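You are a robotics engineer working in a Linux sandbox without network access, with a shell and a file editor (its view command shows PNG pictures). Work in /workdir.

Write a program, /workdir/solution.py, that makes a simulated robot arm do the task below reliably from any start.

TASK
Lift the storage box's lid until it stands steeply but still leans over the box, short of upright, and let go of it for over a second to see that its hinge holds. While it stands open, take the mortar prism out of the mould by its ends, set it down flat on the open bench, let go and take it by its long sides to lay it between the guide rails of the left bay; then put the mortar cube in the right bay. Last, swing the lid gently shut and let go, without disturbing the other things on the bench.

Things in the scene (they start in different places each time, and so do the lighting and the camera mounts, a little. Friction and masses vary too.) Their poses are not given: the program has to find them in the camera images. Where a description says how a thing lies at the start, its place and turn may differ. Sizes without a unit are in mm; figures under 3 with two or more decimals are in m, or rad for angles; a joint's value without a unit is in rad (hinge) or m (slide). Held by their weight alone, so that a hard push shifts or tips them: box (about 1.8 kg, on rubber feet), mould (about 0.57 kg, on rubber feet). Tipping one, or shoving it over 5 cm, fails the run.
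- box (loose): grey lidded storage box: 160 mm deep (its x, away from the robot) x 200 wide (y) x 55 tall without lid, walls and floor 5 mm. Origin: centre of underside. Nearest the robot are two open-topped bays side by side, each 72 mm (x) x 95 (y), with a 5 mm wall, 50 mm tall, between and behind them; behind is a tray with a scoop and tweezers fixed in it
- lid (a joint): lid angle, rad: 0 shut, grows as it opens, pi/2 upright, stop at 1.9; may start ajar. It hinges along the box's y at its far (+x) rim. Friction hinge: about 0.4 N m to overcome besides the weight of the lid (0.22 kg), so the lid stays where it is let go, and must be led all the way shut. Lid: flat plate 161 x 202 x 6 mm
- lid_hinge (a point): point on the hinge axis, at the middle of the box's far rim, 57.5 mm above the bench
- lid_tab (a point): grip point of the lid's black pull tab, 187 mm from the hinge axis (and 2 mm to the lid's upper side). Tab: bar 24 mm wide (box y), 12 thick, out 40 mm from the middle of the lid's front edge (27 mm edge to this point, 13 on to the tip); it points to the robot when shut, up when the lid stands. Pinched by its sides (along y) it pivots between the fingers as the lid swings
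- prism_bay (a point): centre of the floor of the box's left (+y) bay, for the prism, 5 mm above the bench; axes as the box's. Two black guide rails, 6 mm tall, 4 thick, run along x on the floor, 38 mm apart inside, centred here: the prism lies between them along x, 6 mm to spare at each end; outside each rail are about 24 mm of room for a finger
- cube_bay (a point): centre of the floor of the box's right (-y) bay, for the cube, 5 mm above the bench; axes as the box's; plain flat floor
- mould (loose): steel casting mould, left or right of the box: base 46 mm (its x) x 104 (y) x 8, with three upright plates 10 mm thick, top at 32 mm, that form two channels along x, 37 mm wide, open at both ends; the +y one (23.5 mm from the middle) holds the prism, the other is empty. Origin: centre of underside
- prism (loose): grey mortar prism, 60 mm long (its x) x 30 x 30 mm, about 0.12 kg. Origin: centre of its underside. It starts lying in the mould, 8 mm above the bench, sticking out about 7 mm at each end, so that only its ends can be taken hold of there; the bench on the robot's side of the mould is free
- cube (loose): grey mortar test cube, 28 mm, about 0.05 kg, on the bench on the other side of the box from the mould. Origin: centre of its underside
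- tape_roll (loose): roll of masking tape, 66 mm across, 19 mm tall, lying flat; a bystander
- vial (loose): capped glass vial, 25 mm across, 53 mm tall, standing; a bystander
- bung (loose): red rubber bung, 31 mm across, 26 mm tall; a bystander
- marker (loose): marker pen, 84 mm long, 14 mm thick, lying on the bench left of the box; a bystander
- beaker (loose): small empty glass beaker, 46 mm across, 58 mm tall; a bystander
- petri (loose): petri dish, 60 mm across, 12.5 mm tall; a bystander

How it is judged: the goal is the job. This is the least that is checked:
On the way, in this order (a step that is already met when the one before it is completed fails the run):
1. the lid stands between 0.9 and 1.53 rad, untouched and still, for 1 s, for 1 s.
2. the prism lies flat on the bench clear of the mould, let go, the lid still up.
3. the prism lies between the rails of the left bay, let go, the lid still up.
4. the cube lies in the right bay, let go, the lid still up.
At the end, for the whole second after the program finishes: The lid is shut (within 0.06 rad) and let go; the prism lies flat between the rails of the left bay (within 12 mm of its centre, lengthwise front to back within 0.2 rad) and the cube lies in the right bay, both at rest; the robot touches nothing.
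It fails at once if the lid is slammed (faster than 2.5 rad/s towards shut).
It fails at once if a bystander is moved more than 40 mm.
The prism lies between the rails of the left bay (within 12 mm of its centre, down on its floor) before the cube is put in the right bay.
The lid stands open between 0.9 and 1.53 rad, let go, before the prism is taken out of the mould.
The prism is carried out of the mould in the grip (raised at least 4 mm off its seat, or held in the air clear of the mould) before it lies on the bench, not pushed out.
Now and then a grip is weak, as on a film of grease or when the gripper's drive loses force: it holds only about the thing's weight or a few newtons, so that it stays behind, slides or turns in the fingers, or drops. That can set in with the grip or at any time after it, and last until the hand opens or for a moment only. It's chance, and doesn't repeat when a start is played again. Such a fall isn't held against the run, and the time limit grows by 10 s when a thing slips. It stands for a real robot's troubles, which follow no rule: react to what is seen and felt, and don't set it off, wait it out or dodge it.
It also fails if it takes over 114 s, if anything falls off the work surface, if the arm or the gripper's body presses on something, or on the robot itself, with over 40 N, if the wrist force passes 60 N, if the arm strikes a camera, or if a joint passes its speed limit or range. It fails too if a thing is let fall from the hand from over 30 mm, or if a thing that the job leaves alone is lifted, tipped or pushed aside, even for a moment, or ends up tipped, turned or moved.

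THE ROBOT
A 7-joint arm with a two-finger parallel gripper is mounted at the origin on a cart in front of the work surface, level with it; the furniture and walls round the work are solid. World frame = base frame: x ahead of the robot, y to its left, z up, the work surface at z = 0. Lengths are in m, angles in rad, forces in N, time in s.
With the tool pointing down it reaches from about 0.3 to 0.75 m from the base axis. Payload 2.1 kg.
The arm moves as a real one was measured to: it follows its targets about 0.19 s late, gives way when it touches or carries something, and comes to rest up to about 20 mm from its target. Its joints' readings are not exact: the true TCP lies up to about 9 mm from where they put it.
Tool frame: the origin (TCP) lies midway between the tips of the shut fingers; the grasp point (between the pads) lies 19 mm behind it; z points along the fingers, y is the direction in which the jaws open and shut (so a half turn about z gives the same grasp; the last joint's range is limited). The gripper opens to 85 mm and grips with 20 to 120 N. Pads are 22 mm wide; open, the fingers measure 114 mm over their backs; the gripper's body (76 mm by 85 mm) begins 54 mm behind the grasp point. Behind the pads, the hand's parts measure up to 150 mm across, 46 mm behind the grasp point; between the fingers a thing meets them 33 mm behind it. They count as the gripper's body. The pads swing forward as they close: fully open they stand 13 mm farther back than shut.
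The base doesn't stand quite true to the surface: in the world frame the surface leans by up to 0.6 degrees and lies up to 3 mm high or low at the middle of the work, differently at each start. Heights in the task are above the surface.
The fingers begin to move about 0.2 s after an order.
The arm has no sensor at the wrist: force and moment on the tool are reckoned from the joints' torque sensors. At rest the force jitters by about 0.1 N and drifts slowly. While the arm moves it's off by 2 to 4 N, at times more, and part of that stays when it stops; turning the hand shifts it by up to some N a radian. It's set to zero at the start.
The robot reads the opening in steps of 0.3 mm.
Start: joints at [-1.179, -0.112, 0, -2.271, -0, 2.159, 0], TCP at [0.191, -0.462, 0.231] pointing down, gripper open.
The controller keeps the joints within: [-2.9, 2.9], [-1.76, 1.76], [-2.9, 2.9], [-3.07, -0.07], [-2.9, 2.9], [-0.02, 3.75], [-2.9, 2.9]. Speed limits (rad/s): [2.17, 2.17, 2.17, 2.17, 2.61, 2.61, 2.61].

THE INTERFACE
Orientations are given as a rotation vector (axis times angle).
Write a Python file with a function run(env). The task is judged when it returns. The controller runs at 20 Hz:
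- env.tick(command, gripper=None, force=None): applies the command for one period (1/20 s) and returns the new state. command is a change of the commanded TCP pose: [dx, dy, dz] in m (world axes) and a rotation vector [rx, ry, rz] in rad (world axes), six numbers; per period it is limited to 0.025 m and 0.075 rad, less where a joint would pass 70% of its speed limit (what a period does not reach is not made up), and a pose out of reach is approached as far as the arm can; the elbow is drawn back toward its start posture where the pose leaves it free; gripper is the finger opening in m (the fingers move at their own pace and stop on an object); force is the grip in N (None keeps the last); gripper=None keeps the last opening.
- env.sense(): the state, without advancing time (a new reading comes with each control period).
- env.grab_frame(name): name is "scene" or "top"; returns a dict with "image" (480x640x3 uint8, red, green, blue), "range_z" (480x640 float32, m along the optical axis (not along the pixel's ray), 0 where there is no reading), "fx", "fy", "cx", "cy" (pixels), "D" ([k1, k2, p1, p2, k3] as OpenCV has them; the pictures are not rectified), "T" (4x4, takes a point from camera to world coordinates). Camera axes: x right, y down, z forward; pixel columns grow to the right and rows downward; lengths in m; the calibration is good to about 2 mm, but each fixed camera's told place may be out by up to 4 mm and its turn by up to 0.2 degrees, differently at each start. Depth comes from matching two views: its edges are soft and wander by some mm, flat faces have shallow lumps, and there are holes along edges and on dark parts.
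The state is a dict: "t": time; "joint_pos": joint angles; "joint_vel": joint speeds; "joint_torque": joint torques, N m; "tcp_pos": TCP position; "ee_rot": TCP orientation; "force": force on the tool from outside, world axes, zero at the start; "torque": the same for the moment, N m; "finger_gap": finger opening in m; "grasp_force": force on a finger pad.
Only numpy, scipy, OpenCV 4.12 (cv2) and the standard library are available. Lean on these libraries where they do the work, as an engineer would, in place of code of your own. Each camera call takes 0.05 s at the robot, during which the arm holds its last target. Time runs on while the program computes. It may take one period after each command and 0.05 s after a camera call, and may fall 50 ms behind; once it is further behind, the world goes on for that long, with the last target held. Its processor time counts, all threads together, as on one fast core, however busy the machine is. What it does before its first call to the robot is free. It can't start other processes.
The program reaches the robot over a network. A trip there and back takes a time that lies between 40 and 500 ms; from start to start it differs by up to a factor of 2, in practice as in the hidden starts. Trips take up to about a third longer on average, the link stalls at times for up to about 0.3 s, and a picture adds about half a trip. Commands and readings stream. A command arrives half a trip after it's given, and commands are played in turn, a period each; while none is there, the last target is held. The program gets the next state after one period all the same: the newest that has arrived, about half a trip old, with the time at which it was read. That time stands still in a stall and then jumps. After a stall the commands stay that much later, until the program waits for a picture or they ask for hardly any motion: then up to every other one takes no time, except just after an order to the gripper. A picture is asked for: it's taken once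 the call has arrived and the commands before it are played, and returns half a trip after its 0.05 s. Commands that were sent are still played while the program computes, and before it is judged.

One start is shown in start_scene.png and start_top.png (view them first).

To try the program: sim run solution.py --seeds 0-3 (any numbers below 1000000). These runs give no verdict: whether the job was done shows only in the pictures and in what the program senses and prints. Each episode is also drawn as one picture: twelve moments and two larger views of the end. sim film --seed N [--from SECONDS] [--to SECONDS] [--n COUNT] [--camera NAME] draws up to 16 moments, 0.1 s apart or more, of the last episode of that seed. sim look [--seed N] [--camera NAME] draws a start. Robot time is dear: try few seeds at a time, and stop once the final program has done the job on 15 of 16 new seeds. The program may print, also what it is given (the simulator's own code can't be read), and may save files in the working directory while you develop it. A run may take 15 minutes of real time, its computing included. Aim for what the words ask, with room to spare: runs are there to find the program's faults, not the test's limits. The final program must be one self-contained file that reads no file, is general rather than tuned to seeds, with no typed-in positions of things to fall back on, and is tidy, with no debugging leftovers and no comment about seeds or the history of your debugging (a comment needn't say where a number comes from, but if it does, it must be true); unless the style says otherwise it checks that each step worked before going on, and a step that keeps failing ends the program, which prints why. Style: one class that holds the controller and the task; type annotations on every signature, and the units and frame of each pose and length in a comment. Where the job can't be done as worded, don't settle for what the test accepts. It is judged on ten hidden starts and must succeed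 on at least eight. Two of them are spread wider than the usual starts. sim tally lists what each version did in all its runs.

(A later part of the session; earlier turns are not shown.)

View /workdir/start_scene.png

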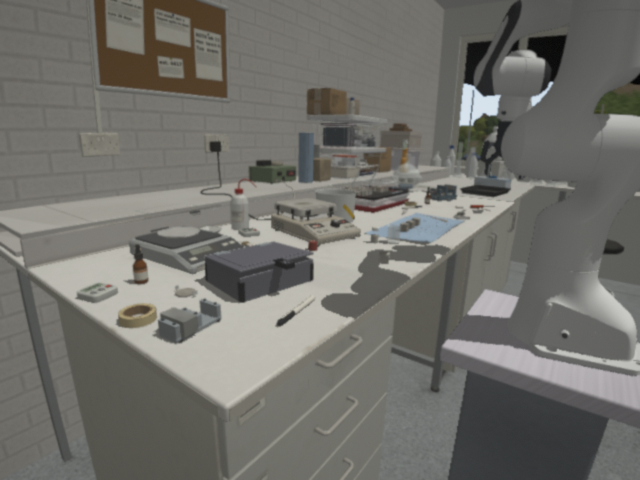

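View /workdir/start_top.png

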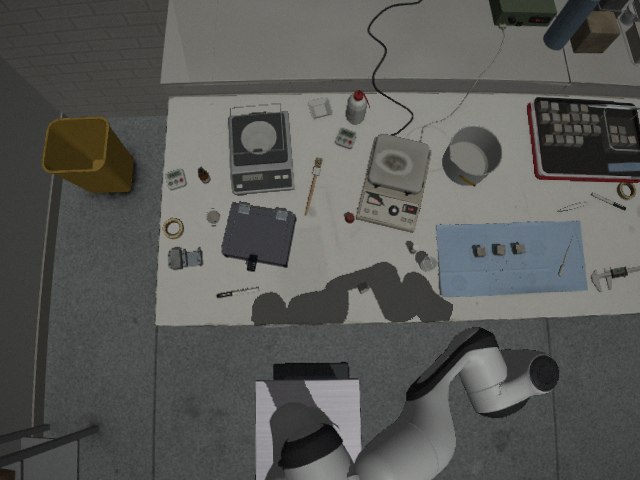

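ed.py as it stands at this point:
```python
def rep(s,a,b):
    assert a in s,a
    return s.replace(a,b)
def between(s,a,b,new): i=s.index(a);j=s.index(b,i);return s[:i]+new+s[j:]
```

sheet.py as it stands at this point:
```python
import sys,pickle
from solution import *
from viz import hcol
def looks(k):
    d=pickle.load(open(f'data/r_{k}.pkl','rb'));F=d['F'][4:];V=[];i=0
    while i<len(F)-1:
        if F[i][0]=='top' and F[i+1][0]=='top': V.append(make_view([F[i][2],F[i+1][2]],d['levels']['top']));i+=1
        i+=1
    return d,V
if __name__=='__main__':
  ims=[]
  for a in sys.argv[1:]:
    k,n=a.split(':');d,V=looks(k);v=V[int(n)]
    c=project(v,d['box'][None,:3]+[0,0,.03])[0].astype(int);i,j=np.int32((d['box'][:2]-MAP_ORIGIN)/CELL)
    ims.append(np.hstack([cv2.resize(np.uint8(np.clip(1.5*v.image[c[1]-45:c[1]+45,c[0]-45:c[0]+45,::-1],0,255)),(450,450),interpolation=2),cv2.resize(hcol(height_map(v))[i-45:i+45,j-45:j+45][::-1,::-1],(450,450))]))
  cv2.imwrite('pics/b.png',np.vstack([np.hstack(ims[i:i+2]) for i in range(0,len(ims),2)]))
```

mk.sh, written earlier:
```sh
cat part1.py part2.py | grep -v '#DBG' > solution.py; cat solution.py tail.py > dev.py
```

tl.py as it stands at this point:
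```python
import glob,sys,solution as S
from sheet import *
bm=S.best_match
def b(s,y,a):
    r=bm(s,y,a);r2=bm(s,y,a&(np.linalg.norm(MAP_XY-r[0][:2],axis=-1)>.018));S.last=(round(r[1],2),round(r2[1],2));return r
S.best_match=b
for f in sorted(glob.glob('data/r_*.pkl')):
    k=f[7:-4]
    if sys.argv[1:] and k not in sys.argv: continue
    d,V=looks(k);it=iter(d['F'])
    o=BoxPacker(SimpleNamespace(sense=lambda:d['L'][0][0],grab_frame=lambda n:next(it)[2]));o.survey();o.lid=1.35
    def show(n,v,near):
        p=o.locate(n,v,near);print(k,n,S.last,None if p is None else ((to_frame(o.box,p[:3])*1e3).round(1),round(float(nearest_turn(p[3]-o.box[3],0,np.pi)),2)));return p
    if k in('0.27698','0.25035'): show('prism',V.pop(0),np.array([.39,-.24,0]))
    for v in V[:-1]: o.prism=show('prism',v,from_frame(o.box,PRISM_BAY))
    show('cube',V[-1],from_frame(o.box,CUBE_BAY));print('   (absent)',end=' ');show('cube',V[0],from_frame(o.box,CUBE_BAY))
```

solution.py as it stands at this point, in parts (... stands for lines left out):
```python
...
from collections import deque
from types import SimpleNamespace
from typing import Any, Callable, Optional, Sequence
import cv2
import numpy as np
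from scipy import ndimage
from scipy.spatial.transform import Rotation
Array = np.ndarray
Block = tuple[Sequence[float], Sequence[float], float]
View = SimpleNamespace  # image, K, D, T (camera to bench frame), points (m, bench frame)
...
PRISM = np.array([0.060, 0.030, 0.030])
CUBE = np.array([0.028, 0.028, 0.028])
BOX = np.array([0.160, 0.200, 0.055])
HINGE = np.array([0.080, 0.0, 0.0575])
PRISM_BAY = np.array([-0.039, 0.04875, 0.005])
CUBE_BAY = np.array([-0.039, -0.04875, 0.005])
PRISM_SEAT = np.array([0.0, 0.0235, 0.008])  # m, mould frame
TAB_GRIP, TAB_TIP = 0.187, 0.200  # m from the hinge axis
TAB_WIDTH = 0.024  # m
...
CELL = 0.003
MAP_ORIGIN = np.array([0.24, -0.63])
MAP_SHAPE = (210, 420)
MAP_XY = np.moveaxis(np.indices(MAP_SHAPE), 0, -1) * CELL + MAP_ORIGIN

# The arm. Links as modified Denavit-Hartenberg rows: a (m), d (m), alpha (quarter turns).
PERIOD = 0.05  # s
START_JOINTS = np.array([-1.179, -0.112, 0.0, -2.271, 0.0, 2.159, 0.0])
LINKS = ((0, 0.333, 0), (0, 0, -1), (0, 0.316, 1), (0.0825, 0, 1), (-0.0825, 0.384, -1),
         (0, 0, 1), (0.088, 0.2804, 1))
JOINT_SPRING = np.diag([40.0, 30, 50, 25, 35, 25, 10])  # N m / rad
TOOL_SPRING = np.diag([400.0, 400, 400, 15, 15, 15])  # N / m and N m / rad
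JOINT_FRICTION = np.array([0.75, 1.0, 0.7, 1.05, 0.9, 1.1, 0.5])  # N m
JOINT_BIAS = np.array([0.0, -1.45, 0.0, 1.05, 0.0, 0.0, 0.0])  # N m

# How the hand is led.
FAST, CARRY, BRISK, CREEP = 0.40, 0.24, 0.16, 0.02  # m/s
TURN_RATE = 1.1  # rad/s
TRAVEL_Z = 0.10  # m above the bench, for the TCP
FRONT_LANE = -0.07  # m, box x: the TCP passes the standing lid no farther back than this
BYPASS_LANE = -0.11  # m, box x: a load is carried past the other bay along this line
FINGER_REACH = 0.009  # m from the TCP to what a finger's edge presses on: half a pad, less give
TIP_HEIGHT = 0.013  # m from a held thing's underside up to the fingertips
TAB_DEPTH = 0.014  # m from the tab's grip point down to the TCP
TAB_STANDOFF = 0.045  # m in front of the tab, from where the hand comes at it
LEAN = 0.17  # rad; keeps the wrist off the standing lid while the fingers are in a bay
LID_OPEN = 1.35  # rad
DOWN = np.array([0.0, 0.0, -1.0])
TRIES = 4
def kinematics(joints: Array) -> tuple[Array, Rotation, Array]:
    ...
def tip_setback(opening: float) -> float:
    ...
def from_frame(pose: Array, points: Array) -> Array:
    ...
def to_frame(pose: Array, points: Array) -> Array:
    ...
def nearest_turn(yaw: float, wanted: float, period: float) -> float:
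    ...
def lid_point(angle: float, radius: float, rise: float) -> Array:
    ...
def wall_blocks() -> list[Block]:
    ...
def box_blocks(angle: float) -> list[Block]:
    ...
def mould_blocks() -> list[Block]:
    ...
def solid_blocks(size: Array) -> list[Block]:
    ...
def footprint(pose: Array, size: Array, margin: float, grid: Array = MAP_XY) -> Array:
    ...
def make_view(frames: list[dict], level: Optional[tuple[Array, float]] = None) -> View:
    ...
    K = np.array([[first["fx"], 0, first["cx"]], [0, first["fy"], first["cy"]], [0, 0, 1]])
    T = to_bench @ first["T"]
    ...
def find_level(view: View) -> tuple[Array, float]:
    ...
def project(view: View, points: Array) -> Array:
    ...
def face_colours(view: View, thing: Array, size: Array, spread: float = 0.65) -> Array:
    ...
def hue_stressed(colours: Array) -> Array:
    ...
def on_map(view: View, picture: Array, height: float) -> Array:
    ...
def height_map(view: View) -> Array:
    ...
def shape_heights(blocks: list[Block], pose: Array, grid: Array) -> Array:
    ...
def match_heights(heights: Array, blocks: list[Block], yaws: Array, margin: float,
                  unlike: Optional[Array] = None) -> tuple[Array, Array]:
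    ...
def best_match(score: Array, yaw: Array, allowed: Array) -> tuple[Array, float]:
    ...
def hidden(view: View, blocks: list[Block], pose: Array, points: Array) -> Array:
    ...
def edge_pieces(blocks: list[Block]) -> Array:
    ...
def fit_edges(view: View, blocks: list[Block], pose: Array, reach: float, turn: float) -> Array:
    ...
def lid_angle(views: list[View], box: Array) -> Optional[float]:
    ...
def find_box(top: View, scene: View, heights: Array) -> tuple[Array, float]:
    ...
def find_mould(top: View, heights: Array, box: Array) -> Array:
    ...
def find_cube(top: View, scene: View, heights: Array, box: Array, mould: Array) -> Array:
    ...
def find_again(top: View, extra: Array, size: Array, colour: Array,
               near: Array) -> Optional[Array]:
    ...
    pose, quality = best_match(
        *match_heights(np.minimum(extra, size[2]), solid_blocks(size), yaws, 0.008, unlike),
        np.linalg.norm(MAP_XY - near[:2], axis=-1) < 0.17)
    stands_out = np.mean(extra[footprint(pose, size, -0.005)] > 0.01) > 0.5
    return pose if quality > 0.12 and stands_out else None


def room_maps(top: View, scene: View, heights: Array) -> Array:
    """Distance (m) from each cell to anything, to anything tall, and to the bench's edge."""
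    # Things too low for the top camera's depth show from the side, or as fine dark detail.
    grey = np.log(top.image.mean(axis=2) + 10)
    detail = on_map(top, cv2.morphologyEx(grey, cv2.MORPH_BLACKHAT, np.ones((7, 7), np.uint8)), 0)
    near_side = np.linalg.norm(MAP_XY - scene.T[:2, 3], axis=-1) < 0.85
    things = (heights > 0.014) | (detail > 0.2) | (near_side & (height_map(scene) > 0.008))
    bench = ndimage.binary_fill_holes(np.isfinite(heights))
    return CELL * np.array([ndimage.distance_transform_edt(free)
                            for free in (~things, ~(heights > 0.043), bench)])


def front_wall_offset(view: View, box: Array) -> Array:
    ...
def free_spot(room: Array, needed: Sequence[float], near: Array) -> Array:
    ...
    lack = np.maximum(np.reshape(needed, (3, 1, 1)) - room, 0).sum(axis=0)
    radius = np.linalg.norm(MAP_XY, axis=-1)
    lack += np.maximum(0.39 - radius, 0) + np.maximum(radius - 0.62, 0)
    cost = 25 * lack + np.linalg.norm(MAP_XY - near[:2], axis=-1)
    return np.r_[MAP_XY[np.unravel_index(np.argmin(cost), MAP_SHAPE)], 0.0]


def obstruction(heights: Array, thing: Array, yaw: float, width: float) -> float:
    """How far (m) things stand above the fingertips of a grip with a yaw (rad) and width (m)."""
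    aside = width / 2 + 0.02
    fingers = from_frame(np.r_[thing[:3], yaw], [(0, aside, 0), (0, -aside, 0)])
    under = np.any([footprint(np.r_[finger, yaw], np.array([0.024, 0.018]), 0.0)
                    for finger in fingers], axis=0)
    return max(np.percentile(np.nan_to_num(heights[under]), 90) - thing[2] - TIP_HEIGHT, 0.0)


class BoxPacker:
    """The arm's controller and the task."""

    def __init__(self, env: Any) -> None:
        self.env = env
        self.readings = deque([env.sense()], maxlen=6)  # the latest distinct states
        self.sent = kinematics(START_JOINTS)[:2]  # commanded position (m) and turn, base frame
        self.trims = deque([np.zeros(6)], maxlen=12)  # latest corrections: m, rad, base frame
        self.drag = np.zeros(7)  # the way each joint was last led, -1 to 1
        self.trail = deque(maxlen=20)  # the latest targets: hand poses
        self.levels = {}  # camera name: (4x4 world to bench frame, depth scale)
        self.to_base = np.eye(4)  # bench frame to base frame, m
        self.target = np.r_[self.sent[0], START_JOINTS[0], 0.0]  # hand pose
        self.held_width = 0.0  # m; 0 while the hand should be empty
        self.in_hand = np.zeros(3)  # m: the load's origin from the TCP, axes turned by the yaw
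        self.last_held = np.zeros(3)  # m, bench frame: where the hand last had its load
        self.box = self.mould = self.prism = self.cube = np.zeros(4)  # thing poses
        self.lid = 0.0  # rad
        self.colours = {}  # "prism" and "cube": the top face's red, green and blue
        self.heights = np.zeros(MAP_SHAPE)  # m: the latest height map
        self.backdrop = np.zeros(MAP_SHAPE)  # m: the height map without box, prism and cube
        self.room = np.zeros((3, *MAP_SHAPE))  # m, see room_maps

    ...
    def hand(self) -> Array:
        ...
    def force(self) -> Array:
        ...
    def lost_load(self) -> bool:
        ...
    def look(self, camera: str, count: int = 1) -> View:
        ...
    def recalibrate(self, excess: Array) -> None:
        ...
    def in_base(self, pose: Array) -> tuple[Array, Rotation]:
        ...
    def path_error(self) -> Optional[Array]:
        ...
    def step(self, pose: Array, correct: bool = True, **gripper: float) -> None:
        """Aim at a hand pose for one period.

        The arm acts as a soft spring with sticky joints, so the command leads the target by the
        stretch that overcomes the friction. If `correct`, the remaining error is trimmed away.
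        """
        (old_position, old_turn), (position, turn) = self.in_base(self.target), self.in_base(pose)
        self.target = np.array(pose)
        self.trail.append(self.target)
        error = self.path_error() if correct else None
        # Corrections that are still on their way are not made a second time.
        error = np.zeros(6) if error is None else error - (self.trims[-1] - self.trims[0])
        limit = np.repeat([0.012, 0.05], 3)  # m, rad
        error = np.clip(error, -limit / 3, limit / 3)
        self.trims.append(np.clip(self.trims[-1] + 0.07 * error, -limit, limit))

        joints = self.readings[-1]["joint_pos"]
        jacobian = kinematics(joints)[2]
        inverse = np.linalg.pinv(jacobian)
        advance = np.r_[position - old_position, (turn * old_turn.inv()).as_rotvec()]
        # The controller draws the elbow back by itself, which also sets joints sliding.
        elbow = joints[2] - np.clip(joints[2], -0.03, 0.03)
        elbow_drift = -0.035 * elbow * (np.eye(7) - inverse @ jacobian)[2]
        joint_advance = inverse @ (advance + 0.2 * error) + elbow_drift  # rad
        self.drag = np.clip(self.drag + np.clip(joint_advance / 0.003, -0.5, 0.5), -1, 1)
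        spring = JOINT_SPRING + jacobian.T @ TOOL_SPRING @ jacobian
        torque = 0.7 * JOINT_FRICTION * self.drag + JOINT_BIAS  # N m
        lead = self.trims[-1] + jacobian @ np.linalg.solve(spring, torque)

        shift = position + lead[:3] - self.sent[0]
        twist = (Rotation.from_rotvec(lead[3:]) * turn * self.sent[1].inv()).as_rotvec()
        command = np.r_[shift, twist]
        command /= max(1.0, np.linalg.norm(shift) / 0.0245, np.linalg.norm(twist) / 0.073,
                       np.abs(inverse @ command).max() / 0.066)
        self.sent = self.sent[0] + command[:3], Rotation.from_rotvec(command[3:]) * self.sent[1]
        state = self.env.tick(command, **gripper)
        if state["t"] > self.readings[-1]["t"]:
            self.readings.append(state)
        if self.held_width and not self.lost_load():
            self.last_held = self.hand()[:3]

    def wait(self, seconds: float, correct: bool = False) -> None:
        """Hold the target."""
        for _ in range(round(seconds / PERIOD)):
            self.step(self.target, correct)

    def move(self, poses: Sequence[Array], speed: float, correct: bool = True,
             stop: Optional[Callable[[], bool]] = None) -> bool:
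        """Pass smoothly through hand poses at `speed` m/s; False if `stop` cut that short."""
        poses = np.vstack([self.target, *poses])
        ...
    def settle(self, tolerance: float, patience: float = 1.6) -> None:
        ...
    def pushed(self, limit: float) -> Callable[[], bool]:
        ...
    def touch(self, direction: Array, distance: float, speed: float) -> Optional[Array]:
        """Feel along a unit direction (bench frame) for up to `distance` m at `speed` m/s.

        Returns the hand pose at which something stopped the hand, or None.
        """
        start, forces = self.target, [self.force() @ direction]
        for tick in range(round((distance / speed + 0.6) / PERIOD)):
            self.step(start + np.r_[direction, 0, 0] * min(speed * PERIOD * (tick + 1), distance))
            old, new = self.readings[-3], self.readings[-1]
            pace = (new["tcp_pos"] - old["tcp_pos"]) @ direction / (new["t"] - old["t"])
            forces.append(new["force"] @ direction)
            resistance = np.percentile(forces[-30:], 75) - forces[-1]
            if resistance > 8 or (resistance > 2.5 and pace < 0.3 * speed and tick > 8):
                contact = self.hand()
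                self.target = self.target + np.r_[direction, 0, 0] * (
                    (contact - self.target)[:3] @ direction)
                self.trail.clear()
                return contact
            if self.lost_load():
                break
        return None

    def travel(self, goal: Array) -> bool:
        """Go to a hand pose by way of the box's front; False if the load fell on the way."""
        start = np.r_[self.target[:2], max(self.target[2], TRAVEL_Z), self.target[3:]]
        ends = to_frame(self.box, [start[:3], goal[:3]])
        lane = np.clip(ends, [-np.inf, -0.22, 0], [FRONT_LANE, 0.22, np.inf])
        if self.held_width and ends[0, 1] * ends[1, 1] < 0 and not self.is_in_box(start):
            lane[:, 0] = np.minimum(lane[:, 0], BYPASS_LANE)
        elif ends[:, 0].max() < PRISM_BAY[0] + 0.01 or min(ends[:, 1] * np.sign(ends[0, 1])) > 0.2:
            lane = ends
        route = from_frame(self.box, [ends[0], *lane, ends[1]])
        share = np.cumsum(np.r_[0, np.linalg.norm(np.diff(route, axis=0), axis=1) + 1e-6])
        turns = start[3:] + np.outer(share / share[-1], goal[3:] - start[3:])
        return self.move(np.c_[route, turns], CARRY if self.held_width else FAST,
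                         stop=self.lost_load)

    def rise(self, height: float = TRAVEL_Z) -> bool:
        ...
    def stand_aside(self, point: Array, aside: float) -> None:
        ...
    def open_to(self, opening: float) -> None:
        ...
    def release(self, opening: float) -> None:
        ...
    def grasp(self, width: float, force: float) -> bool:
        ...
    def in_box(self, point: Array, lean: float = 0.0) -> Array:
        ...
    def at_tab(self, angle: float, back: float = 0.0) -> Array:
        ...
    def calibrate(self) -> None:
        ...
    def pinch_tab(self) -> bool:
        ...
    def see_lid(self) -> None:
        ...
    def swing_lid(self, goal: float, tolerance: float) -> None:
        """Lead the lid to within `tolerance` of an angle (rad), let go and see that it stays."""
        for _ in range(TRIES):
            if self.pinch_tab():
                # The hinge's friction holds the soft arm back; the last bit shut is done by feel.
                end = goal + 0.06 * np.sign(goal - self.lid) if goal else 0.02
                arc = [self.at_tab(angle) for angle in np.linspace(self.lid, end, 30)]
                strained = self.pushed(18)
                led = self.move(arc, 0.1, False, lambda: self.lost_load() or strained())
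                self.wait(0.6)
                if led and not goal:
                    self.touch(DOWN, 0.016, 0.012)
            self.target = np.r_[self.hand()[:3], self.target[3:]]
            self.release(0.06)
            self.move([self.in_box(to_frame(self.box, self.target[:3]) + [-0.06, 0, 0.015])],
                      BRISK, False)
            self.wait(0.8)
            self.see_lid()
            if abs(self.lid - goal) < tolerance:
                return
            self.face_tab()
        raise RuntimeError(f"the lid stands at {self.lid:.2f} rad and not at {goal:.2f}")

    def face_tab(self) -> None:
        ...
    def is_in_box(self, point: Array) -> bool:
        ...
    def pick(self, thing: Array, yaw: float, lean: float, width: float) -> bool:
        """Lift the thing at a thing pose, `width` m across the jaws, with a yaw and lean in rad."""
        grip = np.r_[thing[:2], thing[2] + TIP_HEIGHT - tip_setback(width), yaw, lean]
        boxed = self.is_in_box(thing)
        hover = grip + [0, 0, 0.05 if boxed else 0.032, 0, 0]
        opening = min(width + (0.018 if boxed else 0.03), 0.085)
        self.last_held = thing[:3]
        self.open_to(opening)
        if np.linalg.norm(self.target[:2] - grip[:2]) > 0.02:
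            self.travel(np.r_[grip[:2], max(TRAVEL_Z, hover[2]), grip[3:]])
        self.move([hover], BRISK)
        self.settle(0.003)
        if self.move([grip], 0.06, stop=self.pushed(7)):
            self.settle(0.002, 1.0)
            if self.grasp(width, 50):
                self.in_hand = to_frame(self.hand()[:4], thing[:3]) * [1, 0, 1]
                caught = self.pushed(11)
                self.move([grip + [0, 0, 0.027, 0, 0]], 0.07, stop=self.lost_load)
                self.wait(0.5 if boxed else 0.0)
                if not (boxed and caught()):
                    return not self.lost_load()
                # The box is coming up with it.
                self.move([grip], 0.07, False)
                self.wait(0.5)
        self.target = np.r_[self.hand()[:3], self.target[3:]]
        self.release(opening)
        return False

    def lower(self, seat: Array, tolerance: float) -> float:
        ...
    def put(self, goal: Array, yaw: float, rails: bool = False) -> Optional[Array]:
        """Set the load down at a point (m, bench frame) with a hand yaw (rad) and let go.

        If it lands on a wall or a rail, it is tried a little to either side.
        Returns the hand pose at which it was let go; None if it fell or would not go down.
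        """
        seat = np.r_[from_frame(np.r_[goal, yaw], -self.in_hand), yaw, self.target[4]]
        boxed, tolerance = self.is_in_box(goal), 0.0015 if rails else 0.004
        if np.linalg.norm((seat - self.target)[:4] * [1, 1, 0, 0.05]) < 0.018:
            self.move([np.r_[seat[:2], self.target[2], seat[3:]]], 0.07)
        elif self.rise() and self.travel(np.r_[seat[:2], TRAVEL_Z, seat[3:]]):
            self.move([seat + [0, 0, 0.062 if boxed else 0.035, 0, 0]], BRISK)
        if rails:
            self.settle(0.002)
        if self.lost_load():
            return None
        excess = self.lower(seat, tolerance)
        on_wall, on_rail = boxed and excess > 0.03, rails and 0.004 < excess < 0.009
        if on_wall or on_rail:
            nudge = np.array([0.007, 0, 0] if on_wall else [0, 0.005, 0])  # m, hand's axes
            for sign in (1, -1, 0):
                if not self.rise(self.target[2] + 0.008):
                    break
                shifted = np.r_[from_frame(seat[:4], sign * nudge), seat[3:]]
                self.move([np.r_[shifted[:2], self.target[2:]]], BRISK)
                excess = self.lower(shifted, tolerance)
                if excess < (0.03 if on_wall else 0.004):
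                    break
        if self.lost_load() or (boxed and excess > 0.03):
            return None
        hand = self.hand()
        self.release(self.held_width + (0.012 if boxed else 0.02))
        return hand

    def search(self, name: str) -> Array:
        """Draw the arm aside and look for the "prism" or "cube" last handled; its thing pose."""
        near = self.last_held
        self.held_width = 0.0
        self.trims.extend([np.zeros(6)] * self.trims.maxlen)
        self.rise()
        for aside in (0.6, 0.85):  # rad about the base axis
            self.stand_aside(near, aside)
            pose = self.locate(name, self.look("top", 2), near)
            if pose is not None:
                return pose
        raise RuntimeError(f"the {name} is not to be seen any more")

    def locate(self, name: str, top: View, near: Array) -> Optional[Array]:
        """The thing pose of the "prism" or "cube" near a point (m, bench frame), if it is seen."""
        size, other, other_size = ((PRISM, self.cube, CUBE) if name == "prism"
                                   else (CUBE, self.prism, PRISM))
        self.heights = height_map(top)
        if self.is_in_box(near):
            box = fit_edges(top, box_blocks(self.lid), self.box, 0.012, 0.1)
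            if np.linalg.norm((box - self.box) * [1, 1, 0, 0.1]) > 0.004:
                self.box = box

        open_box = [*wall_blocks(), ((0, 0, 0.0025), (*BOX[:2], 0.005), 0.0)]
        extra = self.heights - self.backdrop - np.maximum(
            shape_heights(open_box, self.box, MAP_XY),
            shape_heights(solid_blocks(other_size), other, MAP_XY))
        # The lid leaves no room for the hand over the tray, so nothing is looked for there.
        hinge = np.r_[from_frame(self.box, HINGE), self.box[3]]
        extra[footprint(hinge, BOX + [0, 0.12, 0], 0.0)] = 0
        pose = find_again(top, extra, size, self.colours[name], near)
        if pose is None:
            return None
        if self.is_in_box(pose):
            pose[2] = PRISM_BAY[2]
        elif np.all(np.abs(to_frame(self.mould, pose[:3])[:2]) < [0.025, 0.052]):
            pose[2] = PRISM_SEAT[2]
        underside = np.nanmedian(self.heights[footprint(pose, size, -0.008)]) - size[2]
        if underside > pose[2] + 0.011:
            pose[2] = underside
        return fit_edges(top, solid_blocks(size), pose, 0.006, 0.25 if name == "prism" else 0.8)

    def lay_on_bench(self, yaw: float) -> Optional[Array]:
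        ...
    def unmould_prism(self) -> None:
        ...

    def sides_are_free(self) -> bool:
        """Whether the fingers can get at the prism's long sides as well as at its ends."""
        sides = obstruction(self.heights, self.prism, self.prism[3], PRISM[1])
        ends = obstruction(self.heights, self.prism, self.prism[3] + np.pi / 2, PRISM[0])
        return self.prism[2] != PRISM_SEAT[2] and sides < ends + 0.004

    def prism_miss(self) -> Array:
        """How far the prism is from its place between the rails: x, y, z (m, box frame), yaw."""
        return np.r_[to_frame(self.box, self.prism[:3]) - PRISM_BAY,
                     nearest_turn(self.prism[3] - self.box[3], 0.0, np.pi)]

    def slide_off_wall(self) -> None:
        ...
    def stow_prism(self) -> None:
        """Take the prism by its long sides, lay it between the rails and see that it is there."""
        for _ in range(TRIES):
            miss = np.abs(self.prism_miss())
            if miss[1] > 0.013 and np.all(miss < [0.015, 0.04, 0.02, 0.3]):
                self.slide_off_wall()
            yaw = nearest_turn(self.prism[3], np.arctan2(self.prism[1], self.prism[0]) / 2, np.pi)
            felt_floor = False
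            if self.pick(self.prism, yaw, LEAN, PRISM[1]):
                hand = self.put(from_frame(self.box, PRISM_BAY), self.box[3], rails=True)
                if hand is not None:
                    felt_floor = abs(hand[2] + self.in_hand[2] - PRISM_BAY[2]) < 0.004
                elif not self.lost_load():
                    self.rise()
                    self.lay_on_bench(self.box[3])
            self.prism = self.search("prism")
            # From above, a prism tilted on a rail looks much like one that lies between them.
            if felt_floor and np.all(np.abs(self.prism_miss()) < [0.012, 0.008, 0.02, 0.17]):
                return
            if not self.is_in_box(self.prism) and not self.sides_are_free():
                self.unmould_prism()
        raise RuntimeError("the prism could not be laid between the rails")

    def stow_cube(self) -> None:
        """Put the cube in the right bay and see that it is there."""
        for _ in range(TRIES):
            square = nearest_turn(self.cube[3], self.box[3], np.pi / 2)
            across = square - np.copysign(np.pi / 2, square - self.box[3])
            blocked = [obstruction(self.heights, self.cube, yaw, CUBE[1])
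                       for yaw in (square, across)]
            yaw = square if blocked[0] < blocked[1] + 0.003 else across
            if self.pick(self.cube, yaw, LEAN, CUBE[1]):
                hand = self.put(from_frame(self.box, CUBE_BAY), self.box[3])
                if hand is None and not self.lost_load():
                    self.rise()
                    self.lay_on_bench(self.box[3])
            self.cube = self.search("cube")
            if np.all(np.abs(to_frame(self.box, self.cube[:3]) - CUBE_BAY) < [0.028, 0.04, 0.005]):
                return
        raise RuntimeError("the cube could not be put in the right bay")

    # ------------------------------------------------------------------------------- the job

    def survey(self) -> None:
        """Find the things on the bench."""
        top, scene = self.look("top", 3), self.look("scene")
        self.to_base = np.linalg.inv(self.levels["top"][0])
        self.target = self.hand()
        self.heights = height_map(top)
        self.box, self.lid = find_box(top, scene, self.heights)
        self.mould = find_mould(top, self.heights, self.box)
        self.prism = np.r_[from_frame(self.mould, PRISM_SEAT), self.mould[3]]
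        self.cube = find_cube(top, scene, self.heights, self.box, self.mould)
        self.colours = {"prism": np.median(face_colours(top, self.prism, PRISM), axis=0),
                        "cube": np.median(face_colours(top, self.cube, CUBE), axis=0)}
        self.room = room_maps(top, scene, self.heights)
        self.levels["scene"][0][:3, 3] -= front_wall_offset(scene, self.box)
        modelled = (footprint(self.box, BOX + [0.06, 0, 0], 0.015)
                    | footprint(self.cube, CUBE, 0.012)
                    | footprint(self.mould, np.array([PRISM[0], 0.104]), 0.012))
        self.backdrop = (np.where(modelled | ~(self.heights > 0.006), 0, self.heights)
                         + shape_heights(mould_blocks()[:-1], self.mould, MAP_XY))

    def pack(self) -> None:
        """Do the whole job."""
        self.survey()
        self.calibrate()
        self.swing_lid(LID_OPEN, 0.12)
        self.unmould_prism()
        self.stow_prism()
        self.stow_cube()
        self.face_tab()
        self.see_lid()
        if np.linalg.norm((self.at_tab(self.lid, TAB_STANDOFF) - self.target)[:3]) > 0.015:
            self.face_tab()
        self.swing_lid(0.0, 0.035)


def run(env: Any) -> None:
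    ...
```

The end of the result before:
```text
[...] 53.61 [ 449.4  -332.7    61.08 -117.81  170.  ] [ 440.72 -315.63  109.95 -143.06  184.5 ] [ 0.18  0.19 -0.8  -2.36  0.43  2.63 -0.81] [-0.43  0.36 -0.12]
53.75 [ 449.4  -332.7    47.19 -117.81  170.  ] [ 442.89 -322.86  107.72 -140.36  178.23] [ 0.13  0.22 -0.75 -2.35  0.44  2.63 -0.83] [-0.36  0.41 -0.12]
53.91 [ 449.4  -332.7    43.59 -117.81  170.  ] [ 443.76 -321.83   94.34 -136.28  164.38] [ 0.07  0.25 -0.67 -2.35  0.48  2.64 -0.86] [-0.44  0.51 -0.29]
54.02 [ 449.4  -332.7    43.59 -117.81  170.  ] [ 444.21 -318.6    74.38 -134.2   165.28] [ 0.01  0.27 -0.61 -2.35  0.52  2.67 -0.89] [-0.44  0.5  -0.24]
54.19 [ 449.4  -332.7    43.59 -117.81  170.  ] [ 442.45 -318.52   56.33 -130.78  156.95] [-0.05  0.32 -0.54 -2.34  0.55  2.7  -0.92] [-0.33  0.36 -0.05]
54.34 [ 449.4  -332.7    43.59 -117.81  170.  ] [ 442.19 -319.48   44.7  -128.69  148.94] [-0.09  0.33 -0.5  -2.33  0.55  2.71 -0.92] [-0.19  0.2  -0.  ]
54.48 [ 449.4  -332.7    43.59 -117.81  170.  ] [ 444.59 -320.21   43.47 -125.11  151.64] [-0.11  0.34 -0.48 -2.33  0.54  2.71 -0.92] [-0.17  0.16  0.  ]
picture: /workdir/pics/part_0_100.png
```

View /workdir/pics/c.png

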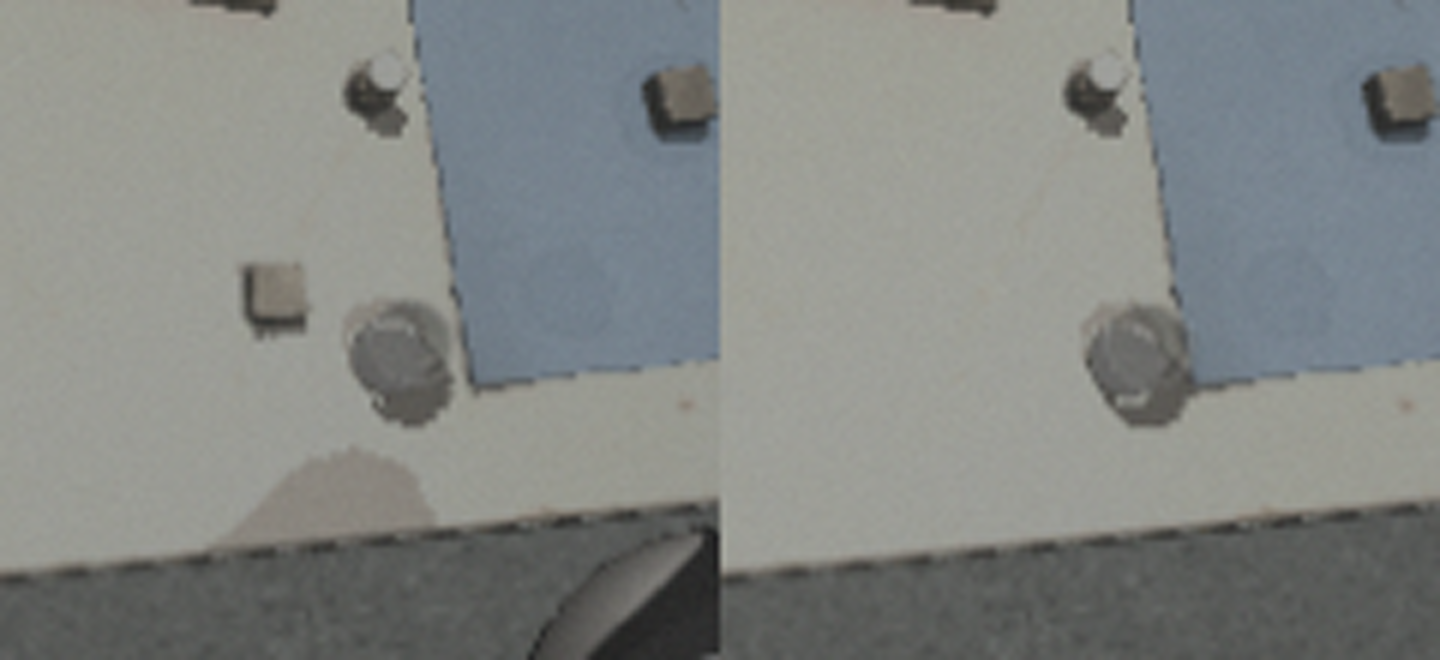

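```bash
cd /workdir; python - <<'E'
from ed import *
s=open('part1.py').read()
s=between(s,'def room_maps','    near_side','''def fine_detail(top: View) -> Array:
    """Mask of the map's cells with fine dark detail, which shows things too low for the depth."""
    grey = np.log(top.image.mean(axis=2) + 10)
    detail = cv2.morphologyEx(grey, cv2.MORPH_BLACKHAT, np.ones((7, 7), np.uint8))
    return on_map(top, detail, 0.0) > 0.2


def room_maps(top: View, scene: View, heights: Array) -> Array:
    """Distance (m) from each cell to anything, to anything tall, and to the bench's edge."""
''')
s=rep(s,'(detail > 0.2)','fine_detail(top)')
s=rep(s,'= 0.40, 0.24','= 0.34, 0.24')
s=rep(s,'JOINT_SPRING =','JOINT_STEP = 0.55 * PERIOD * np.array([2.17] * 4 + [2.61] * 3)  # rad in a period, at most\nJOINT_SPRING =')
open('part1.py','w').write(s)
s=open('part2.py').read()
s=between(s,'def obstruction','class BoxPacker','')
s=rep(s,'    def pick(','''    def crowding(self, thing: Array, size: Array, yaw: float, width: float) -> float:
        """How much stands at or near the fingers in a grip of a cuboid (size in m) at a thing pose.

        The grip has a hand yaw (rad) and a width (m); the result is a weighted count of cells.
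        """
        clutter = np.clip((np.nan_to_num(self.heights) - thing[2] - 0.01) / 0.01, 0, 2)
        clutter = (clutter + 0.3 * self.detail) * ~footprint(thing, size, 0.01)
        fingers = footprint(np.r_[thing[:3], yaw], np.array([0.024, width + 0.06]), 0.0)
        distance = CELL * ndimage.distance_transform_edt(~fingers)
        return float(np.sum(clutter * np.exp(-distance / 0.008)))

    def pick(''')
s=rep(s,'(0.018 if boxed else 0.03)','(0.018 if boxed else 0.025)')
s=between(s,'        sides = obstruction','    def prism_miss','''        sides = self.crowding(self.prism, PRISM, self.prism[3], PRISM[1])
        ends = self.crowding(self.prism, PRISM, self.prism[3] + np.pi / 2, PRISM[0])
        return self.prism[2] != PRISM_SEAT[2] and sides < ends + 15

''')
s=between(s,'            blocked = [','            if self.pick(self.cube','''            crowding = [self.crowding(self.cube, CUBE, yaw, CUBE[1]) for yaw in (square, across)]
            yaw = square if crowding[0] < crowding[1] + 2 else across
''')
s=rep(s,'self.heights = height_map(top)','self.heights, self.detail = height_map(top), fine_detail(top)')
s=rep(s,'        self.backdrop = np.zeros','        self.detail = np.zeros(MAP_SHAPE, bool)  # the latest fine_detail\n        self.backdrop = np.zeros')
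s=rep(s,'        self.trims.extend([np.zeros(6)] * self.trims.maxlen)\n','')
s=rep(s,'''[0.012, 0.05], 3)  # m, rad
        error = np.clip(error, -limit / 3, limit / 3)''','''[0.02, 0.08], 3)  # m, rad
        error = np.clip(error, -limit / 5, limit / 5)''')
s=rep(s,'        self.trims = deque','        self.joints = START_JOINTS  # rad: the commanded joints, as reckoned here\n        self.trims = deque')
s=between(s,'        joints = self.readings[-1]["joint_pos"]','        self.drag =','''        reckoned, reckoned_turn, jacobian = kinematics(self.joints)
        inverse = np.linalg.pinv(jacobian)
        advance = np.r_[position - old_position, (turn * old_turn.inv()).as_rotvec()]
        # The controller draws the elbow back by itself, which also sets joints sliding.
        elbow_drift = -0.036 * self.joints[2] * (np.eye(7) - inverse @ jacobian)[2]  # rad
        joint_advance = inverse @ (advance + 0.2 * error) + elbow_drift  # rad
''')
s=rep(s,'np.abs(inverse @ command).max() / 0.066)','np.max(np.abs(inverse @ command + elbow_drift) / JOINT_STEP))')
s=rep(s,'        state = self.env.tick(','''        self.joints = self.joints + elbow_drift + inverse @ np.r_[
            self.sent[0] - reckoned, (self.sent[1] * reckoned_turn.inv()).as_rotvec()]
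        state = self.env.tick(''')
s=rep(s,'''        route = from_frame(self.box, [ends[0], *lane, ends[1]])
''','''        route = ndimage.zoom(from_frame(self.box, [ends[0], *lane, ends[1]]), (7, 1), order=1,
                             mode="nearest")
        # Bend the route round the robot's base.
        radius = np.linalg.norm(route[:, :2], axis=1, keepdims=True)
        route[:, :2] *= np.maximum(min(0.39, radius[0, 0], radius[-1, 0]) / radius, 1)
''')
s=rep(s,'''    def wait(self, seconds: float, correct: bool = False) -> None:
        """Hold the target."""
        for _ in range(round(seconds / PERIOD)):
            self.step(self.target, correct)''','''    def wait(self, seconds: float) -> None:
        """Hold the target."""
        for _ in range(round(seconds / PERIOD)):
            self.step(self.target, False)''')
s=rep(s,'''[0.012, 0.008, 0.02, 0.17]):
''','''[0.015, 0.01, 0.02, 0.17]):
                self.report("the prism lies between the rails")
''')
s=rep(s,'''[0.028, 0.04, 0.005]):
''','''[0.028, 0.04, 0.005]):
                self.report("the cube lies in the right bay")
''')
s=rep(s,'''            self.see_lid()
            if abs(''','''            self.see_lid()
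            self.report(f"the lid is let go and stays at {self.lid:.2f} rad")
            if abs(''')
s=rep(s,'''        self.unmould_prism()
        self.stow_prism()''','''        self.unmould_prism()
        self.report("the prism lies on the bench")
        self.stow_prism()''')
s=rep(s,'''        near = self.last_held
''','''        if self.lost_load():
            self.report(f"the {name} has slipped from the fingers")
        near = self.last_held
''')
s=rep(s,'''            nudge = np.array''','''            self.report(f"the load has landed {1000 * excess:.0f} mm too high")
            nudge = np.array''')
s=rep(s,'''        self.target = np.r_[self.hand()[:3], self.target[3:]]
        self.release(opening)''','''        self.report("the grip has failed")
        self.target = np.r_[self.hand()[:3], self.target[3:]]
        self.release(opening)''')
s=rep(s,'''    def survey(''','''    def report(self, news: str) -> None:
        """Tell the operator how the job is going."""
        print(f"{self.readings[-1]['t']:5.1f} s: {news}")

    def survey(''')
open('part2.py','w').write(s)
E
sh mk.sh; awk 'length>100{print FILENAME": "FNR}' solution.py; python - <<'E'
import glob
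from sheet import *
for f in sorted(glob.glob('data/r_*.pkl')):
    d=pickle.load(open(f,'rb'));it=iter(d['F'])
    o=BoxPacker(SimpleNamespace(sense=lambda:d['L'][0][0],grab_frame=lambda n:next(it)[2]));o.survey()
    sq=nearest_turn(o.cube[3],o.box[3],np.pi/2);print(f,o.cube.round(2),[round(o.crowding(o.cube,CUBE,sq+a,.028),1) for a in (0,1.57)])
E
sim run dev.py --seeds 100 | cut -c1-140
```

```text
data/r_0.23140.pkl [ 0.43  0.37  0.   -0.04] [0.0, 0.0]
data/r_0.24080.pkl [ 0.54 -0.24  0.   -0.63] [0.1, 1.3]
data/r_0.24087.pkl [ 0.45 -0.33  0.   -0.12] [8.1, 0.5]
data/r_0.24411.pkl [ 0.46 -0.15  0.    0.51] [0.0, 0.0]
data/r_0.24455.pkl [ 0.58  0.29  0.   -0.71] [0.0, 0.2]
data/r_0.24687.pkl [ 0.44  0.22  0.   -0.86] [0.5, 1.3]
data/r_0.25035.pkl [0.4  0.23 0.   0.08] [0.0, 0.1]
data/r_0.25974.pkl [ 0.59 -0.22  0.    0.04] [5.1, 37.4]
data/r_0.25999.pkl [ 0.42 -0.29  0.    0.  ] [0.0, 0.0]
data/r_0.26295.pkl [ 0.47 -0.28  0.   -0.71] [0.0, 0.0]
data/r_0.26307.pkl [0.59 0.23 0.   0.2 ] [0.1, 0.2]
data/r_0.26920.pkl [ 0.42  0.32  0.   -0.43] [3.0, 0.6]
data/r_0.27526.pkl [ 0.51 -0.23  0.    0.63] [0.0, 0.0]
data/r_0.27698.pkl [0.59 0.32 0.   0.08] [0.1, 0.3]
seed 100: ran (82.16 s, 2.29 s of it while the program computed)
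  peaks (forces smoothed over 0.04 s; joint_speed as a share of its limit): {'wrist_N': 19.36, 'joint_speed': 0.55}
  printed:
          match 0.93      match 0.92  0.0 survey  box [ 0.5704  0.054   0.     -0.186 ] lid 0.125 mould [0.5333 0.3369 0.     0.24  ] cube [
      7.0 recalibrate  [0.  0.  3.1]
     10.5 recalibrate  [ 3.6 -0.7  0. ]
     13.2 grasp True gap 23.6 F 26 err [1.9 5.7 0.7 7.5 2.3]
     13.2 recalibrate  [1.1 5.9 0. ]
     18.8 see_lid  1.343
     18.8 s: the lid is let go and stays at 1.34 rad
     25.6 grasp True gap 59.3 F 54 err [ 1.3 -0.3  2.   0.2 -0.4]
     30.7 lower -0.0007237039703484787 err [-0.3 -0.3  0.   1.6 -1.4] inhand [ 0.6  0.  -8.5]
     31.8 s: the prism lies on the bench
     36.9 grasp True gap 28.9 F 50 err [ 1.2  1.7  1.  -0.1  2.9]
     44.6 lower 0.005017876344873669 err [ 0.4 -0.2  0.   0.2  1.3] inhand [ -0.9  -0.  -12.4]
     44.6 s: the load has landed 5 mm too high
     48.2 lower -0.000996655875016756 err [-4.  -1.7  0.  -0.  -0.2] inhand [ -0.9  -0.  -12.4]
          box refit [-0.4  0.4  0.   5. ]
          match 0.69 50.9 search [0.537  0.1112 0.005  2.947 ] in box [-43.4  50.    5. ] 3.133 box [ 0.5704  0.054   0.     -0.186 ]
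     50.9 s: the prism lies between the rails
     58.5 grasp True gap 27.0 F 50 err [ 1.2 -0.3  0.5 -0.8  0.5]
     65.2 lower 2.6495261457534086e-05 err [ 0.6 -1.   0.   8.5  3.5] inhand [ -0.1  -0.  -12.1]
          box refit [-0.8  0.4  0.   5. ]
          match 0.54 67.7 search [ 0.5256  0.0114  0.005  -0.08  ] in box [-36.1 -50.2   5. ] 0.106 box [ 0.5704  0.054   0.     -0.186 ]
     67.7 s: the cube lies in the right bay
     70.9 see_lid  1.343
     73.6 grasp True gap 23.3 F 29 err [ 0.7 -1.8 -0.5 -0.6 -1. ]
     80.3 see_lid  0.007
     80.3 s: the lid is let go and stays at 0.01 rad
    log 0.24087
seed 100 drawn, picture: /workdir/pics/film_31_100.png
1 run
```

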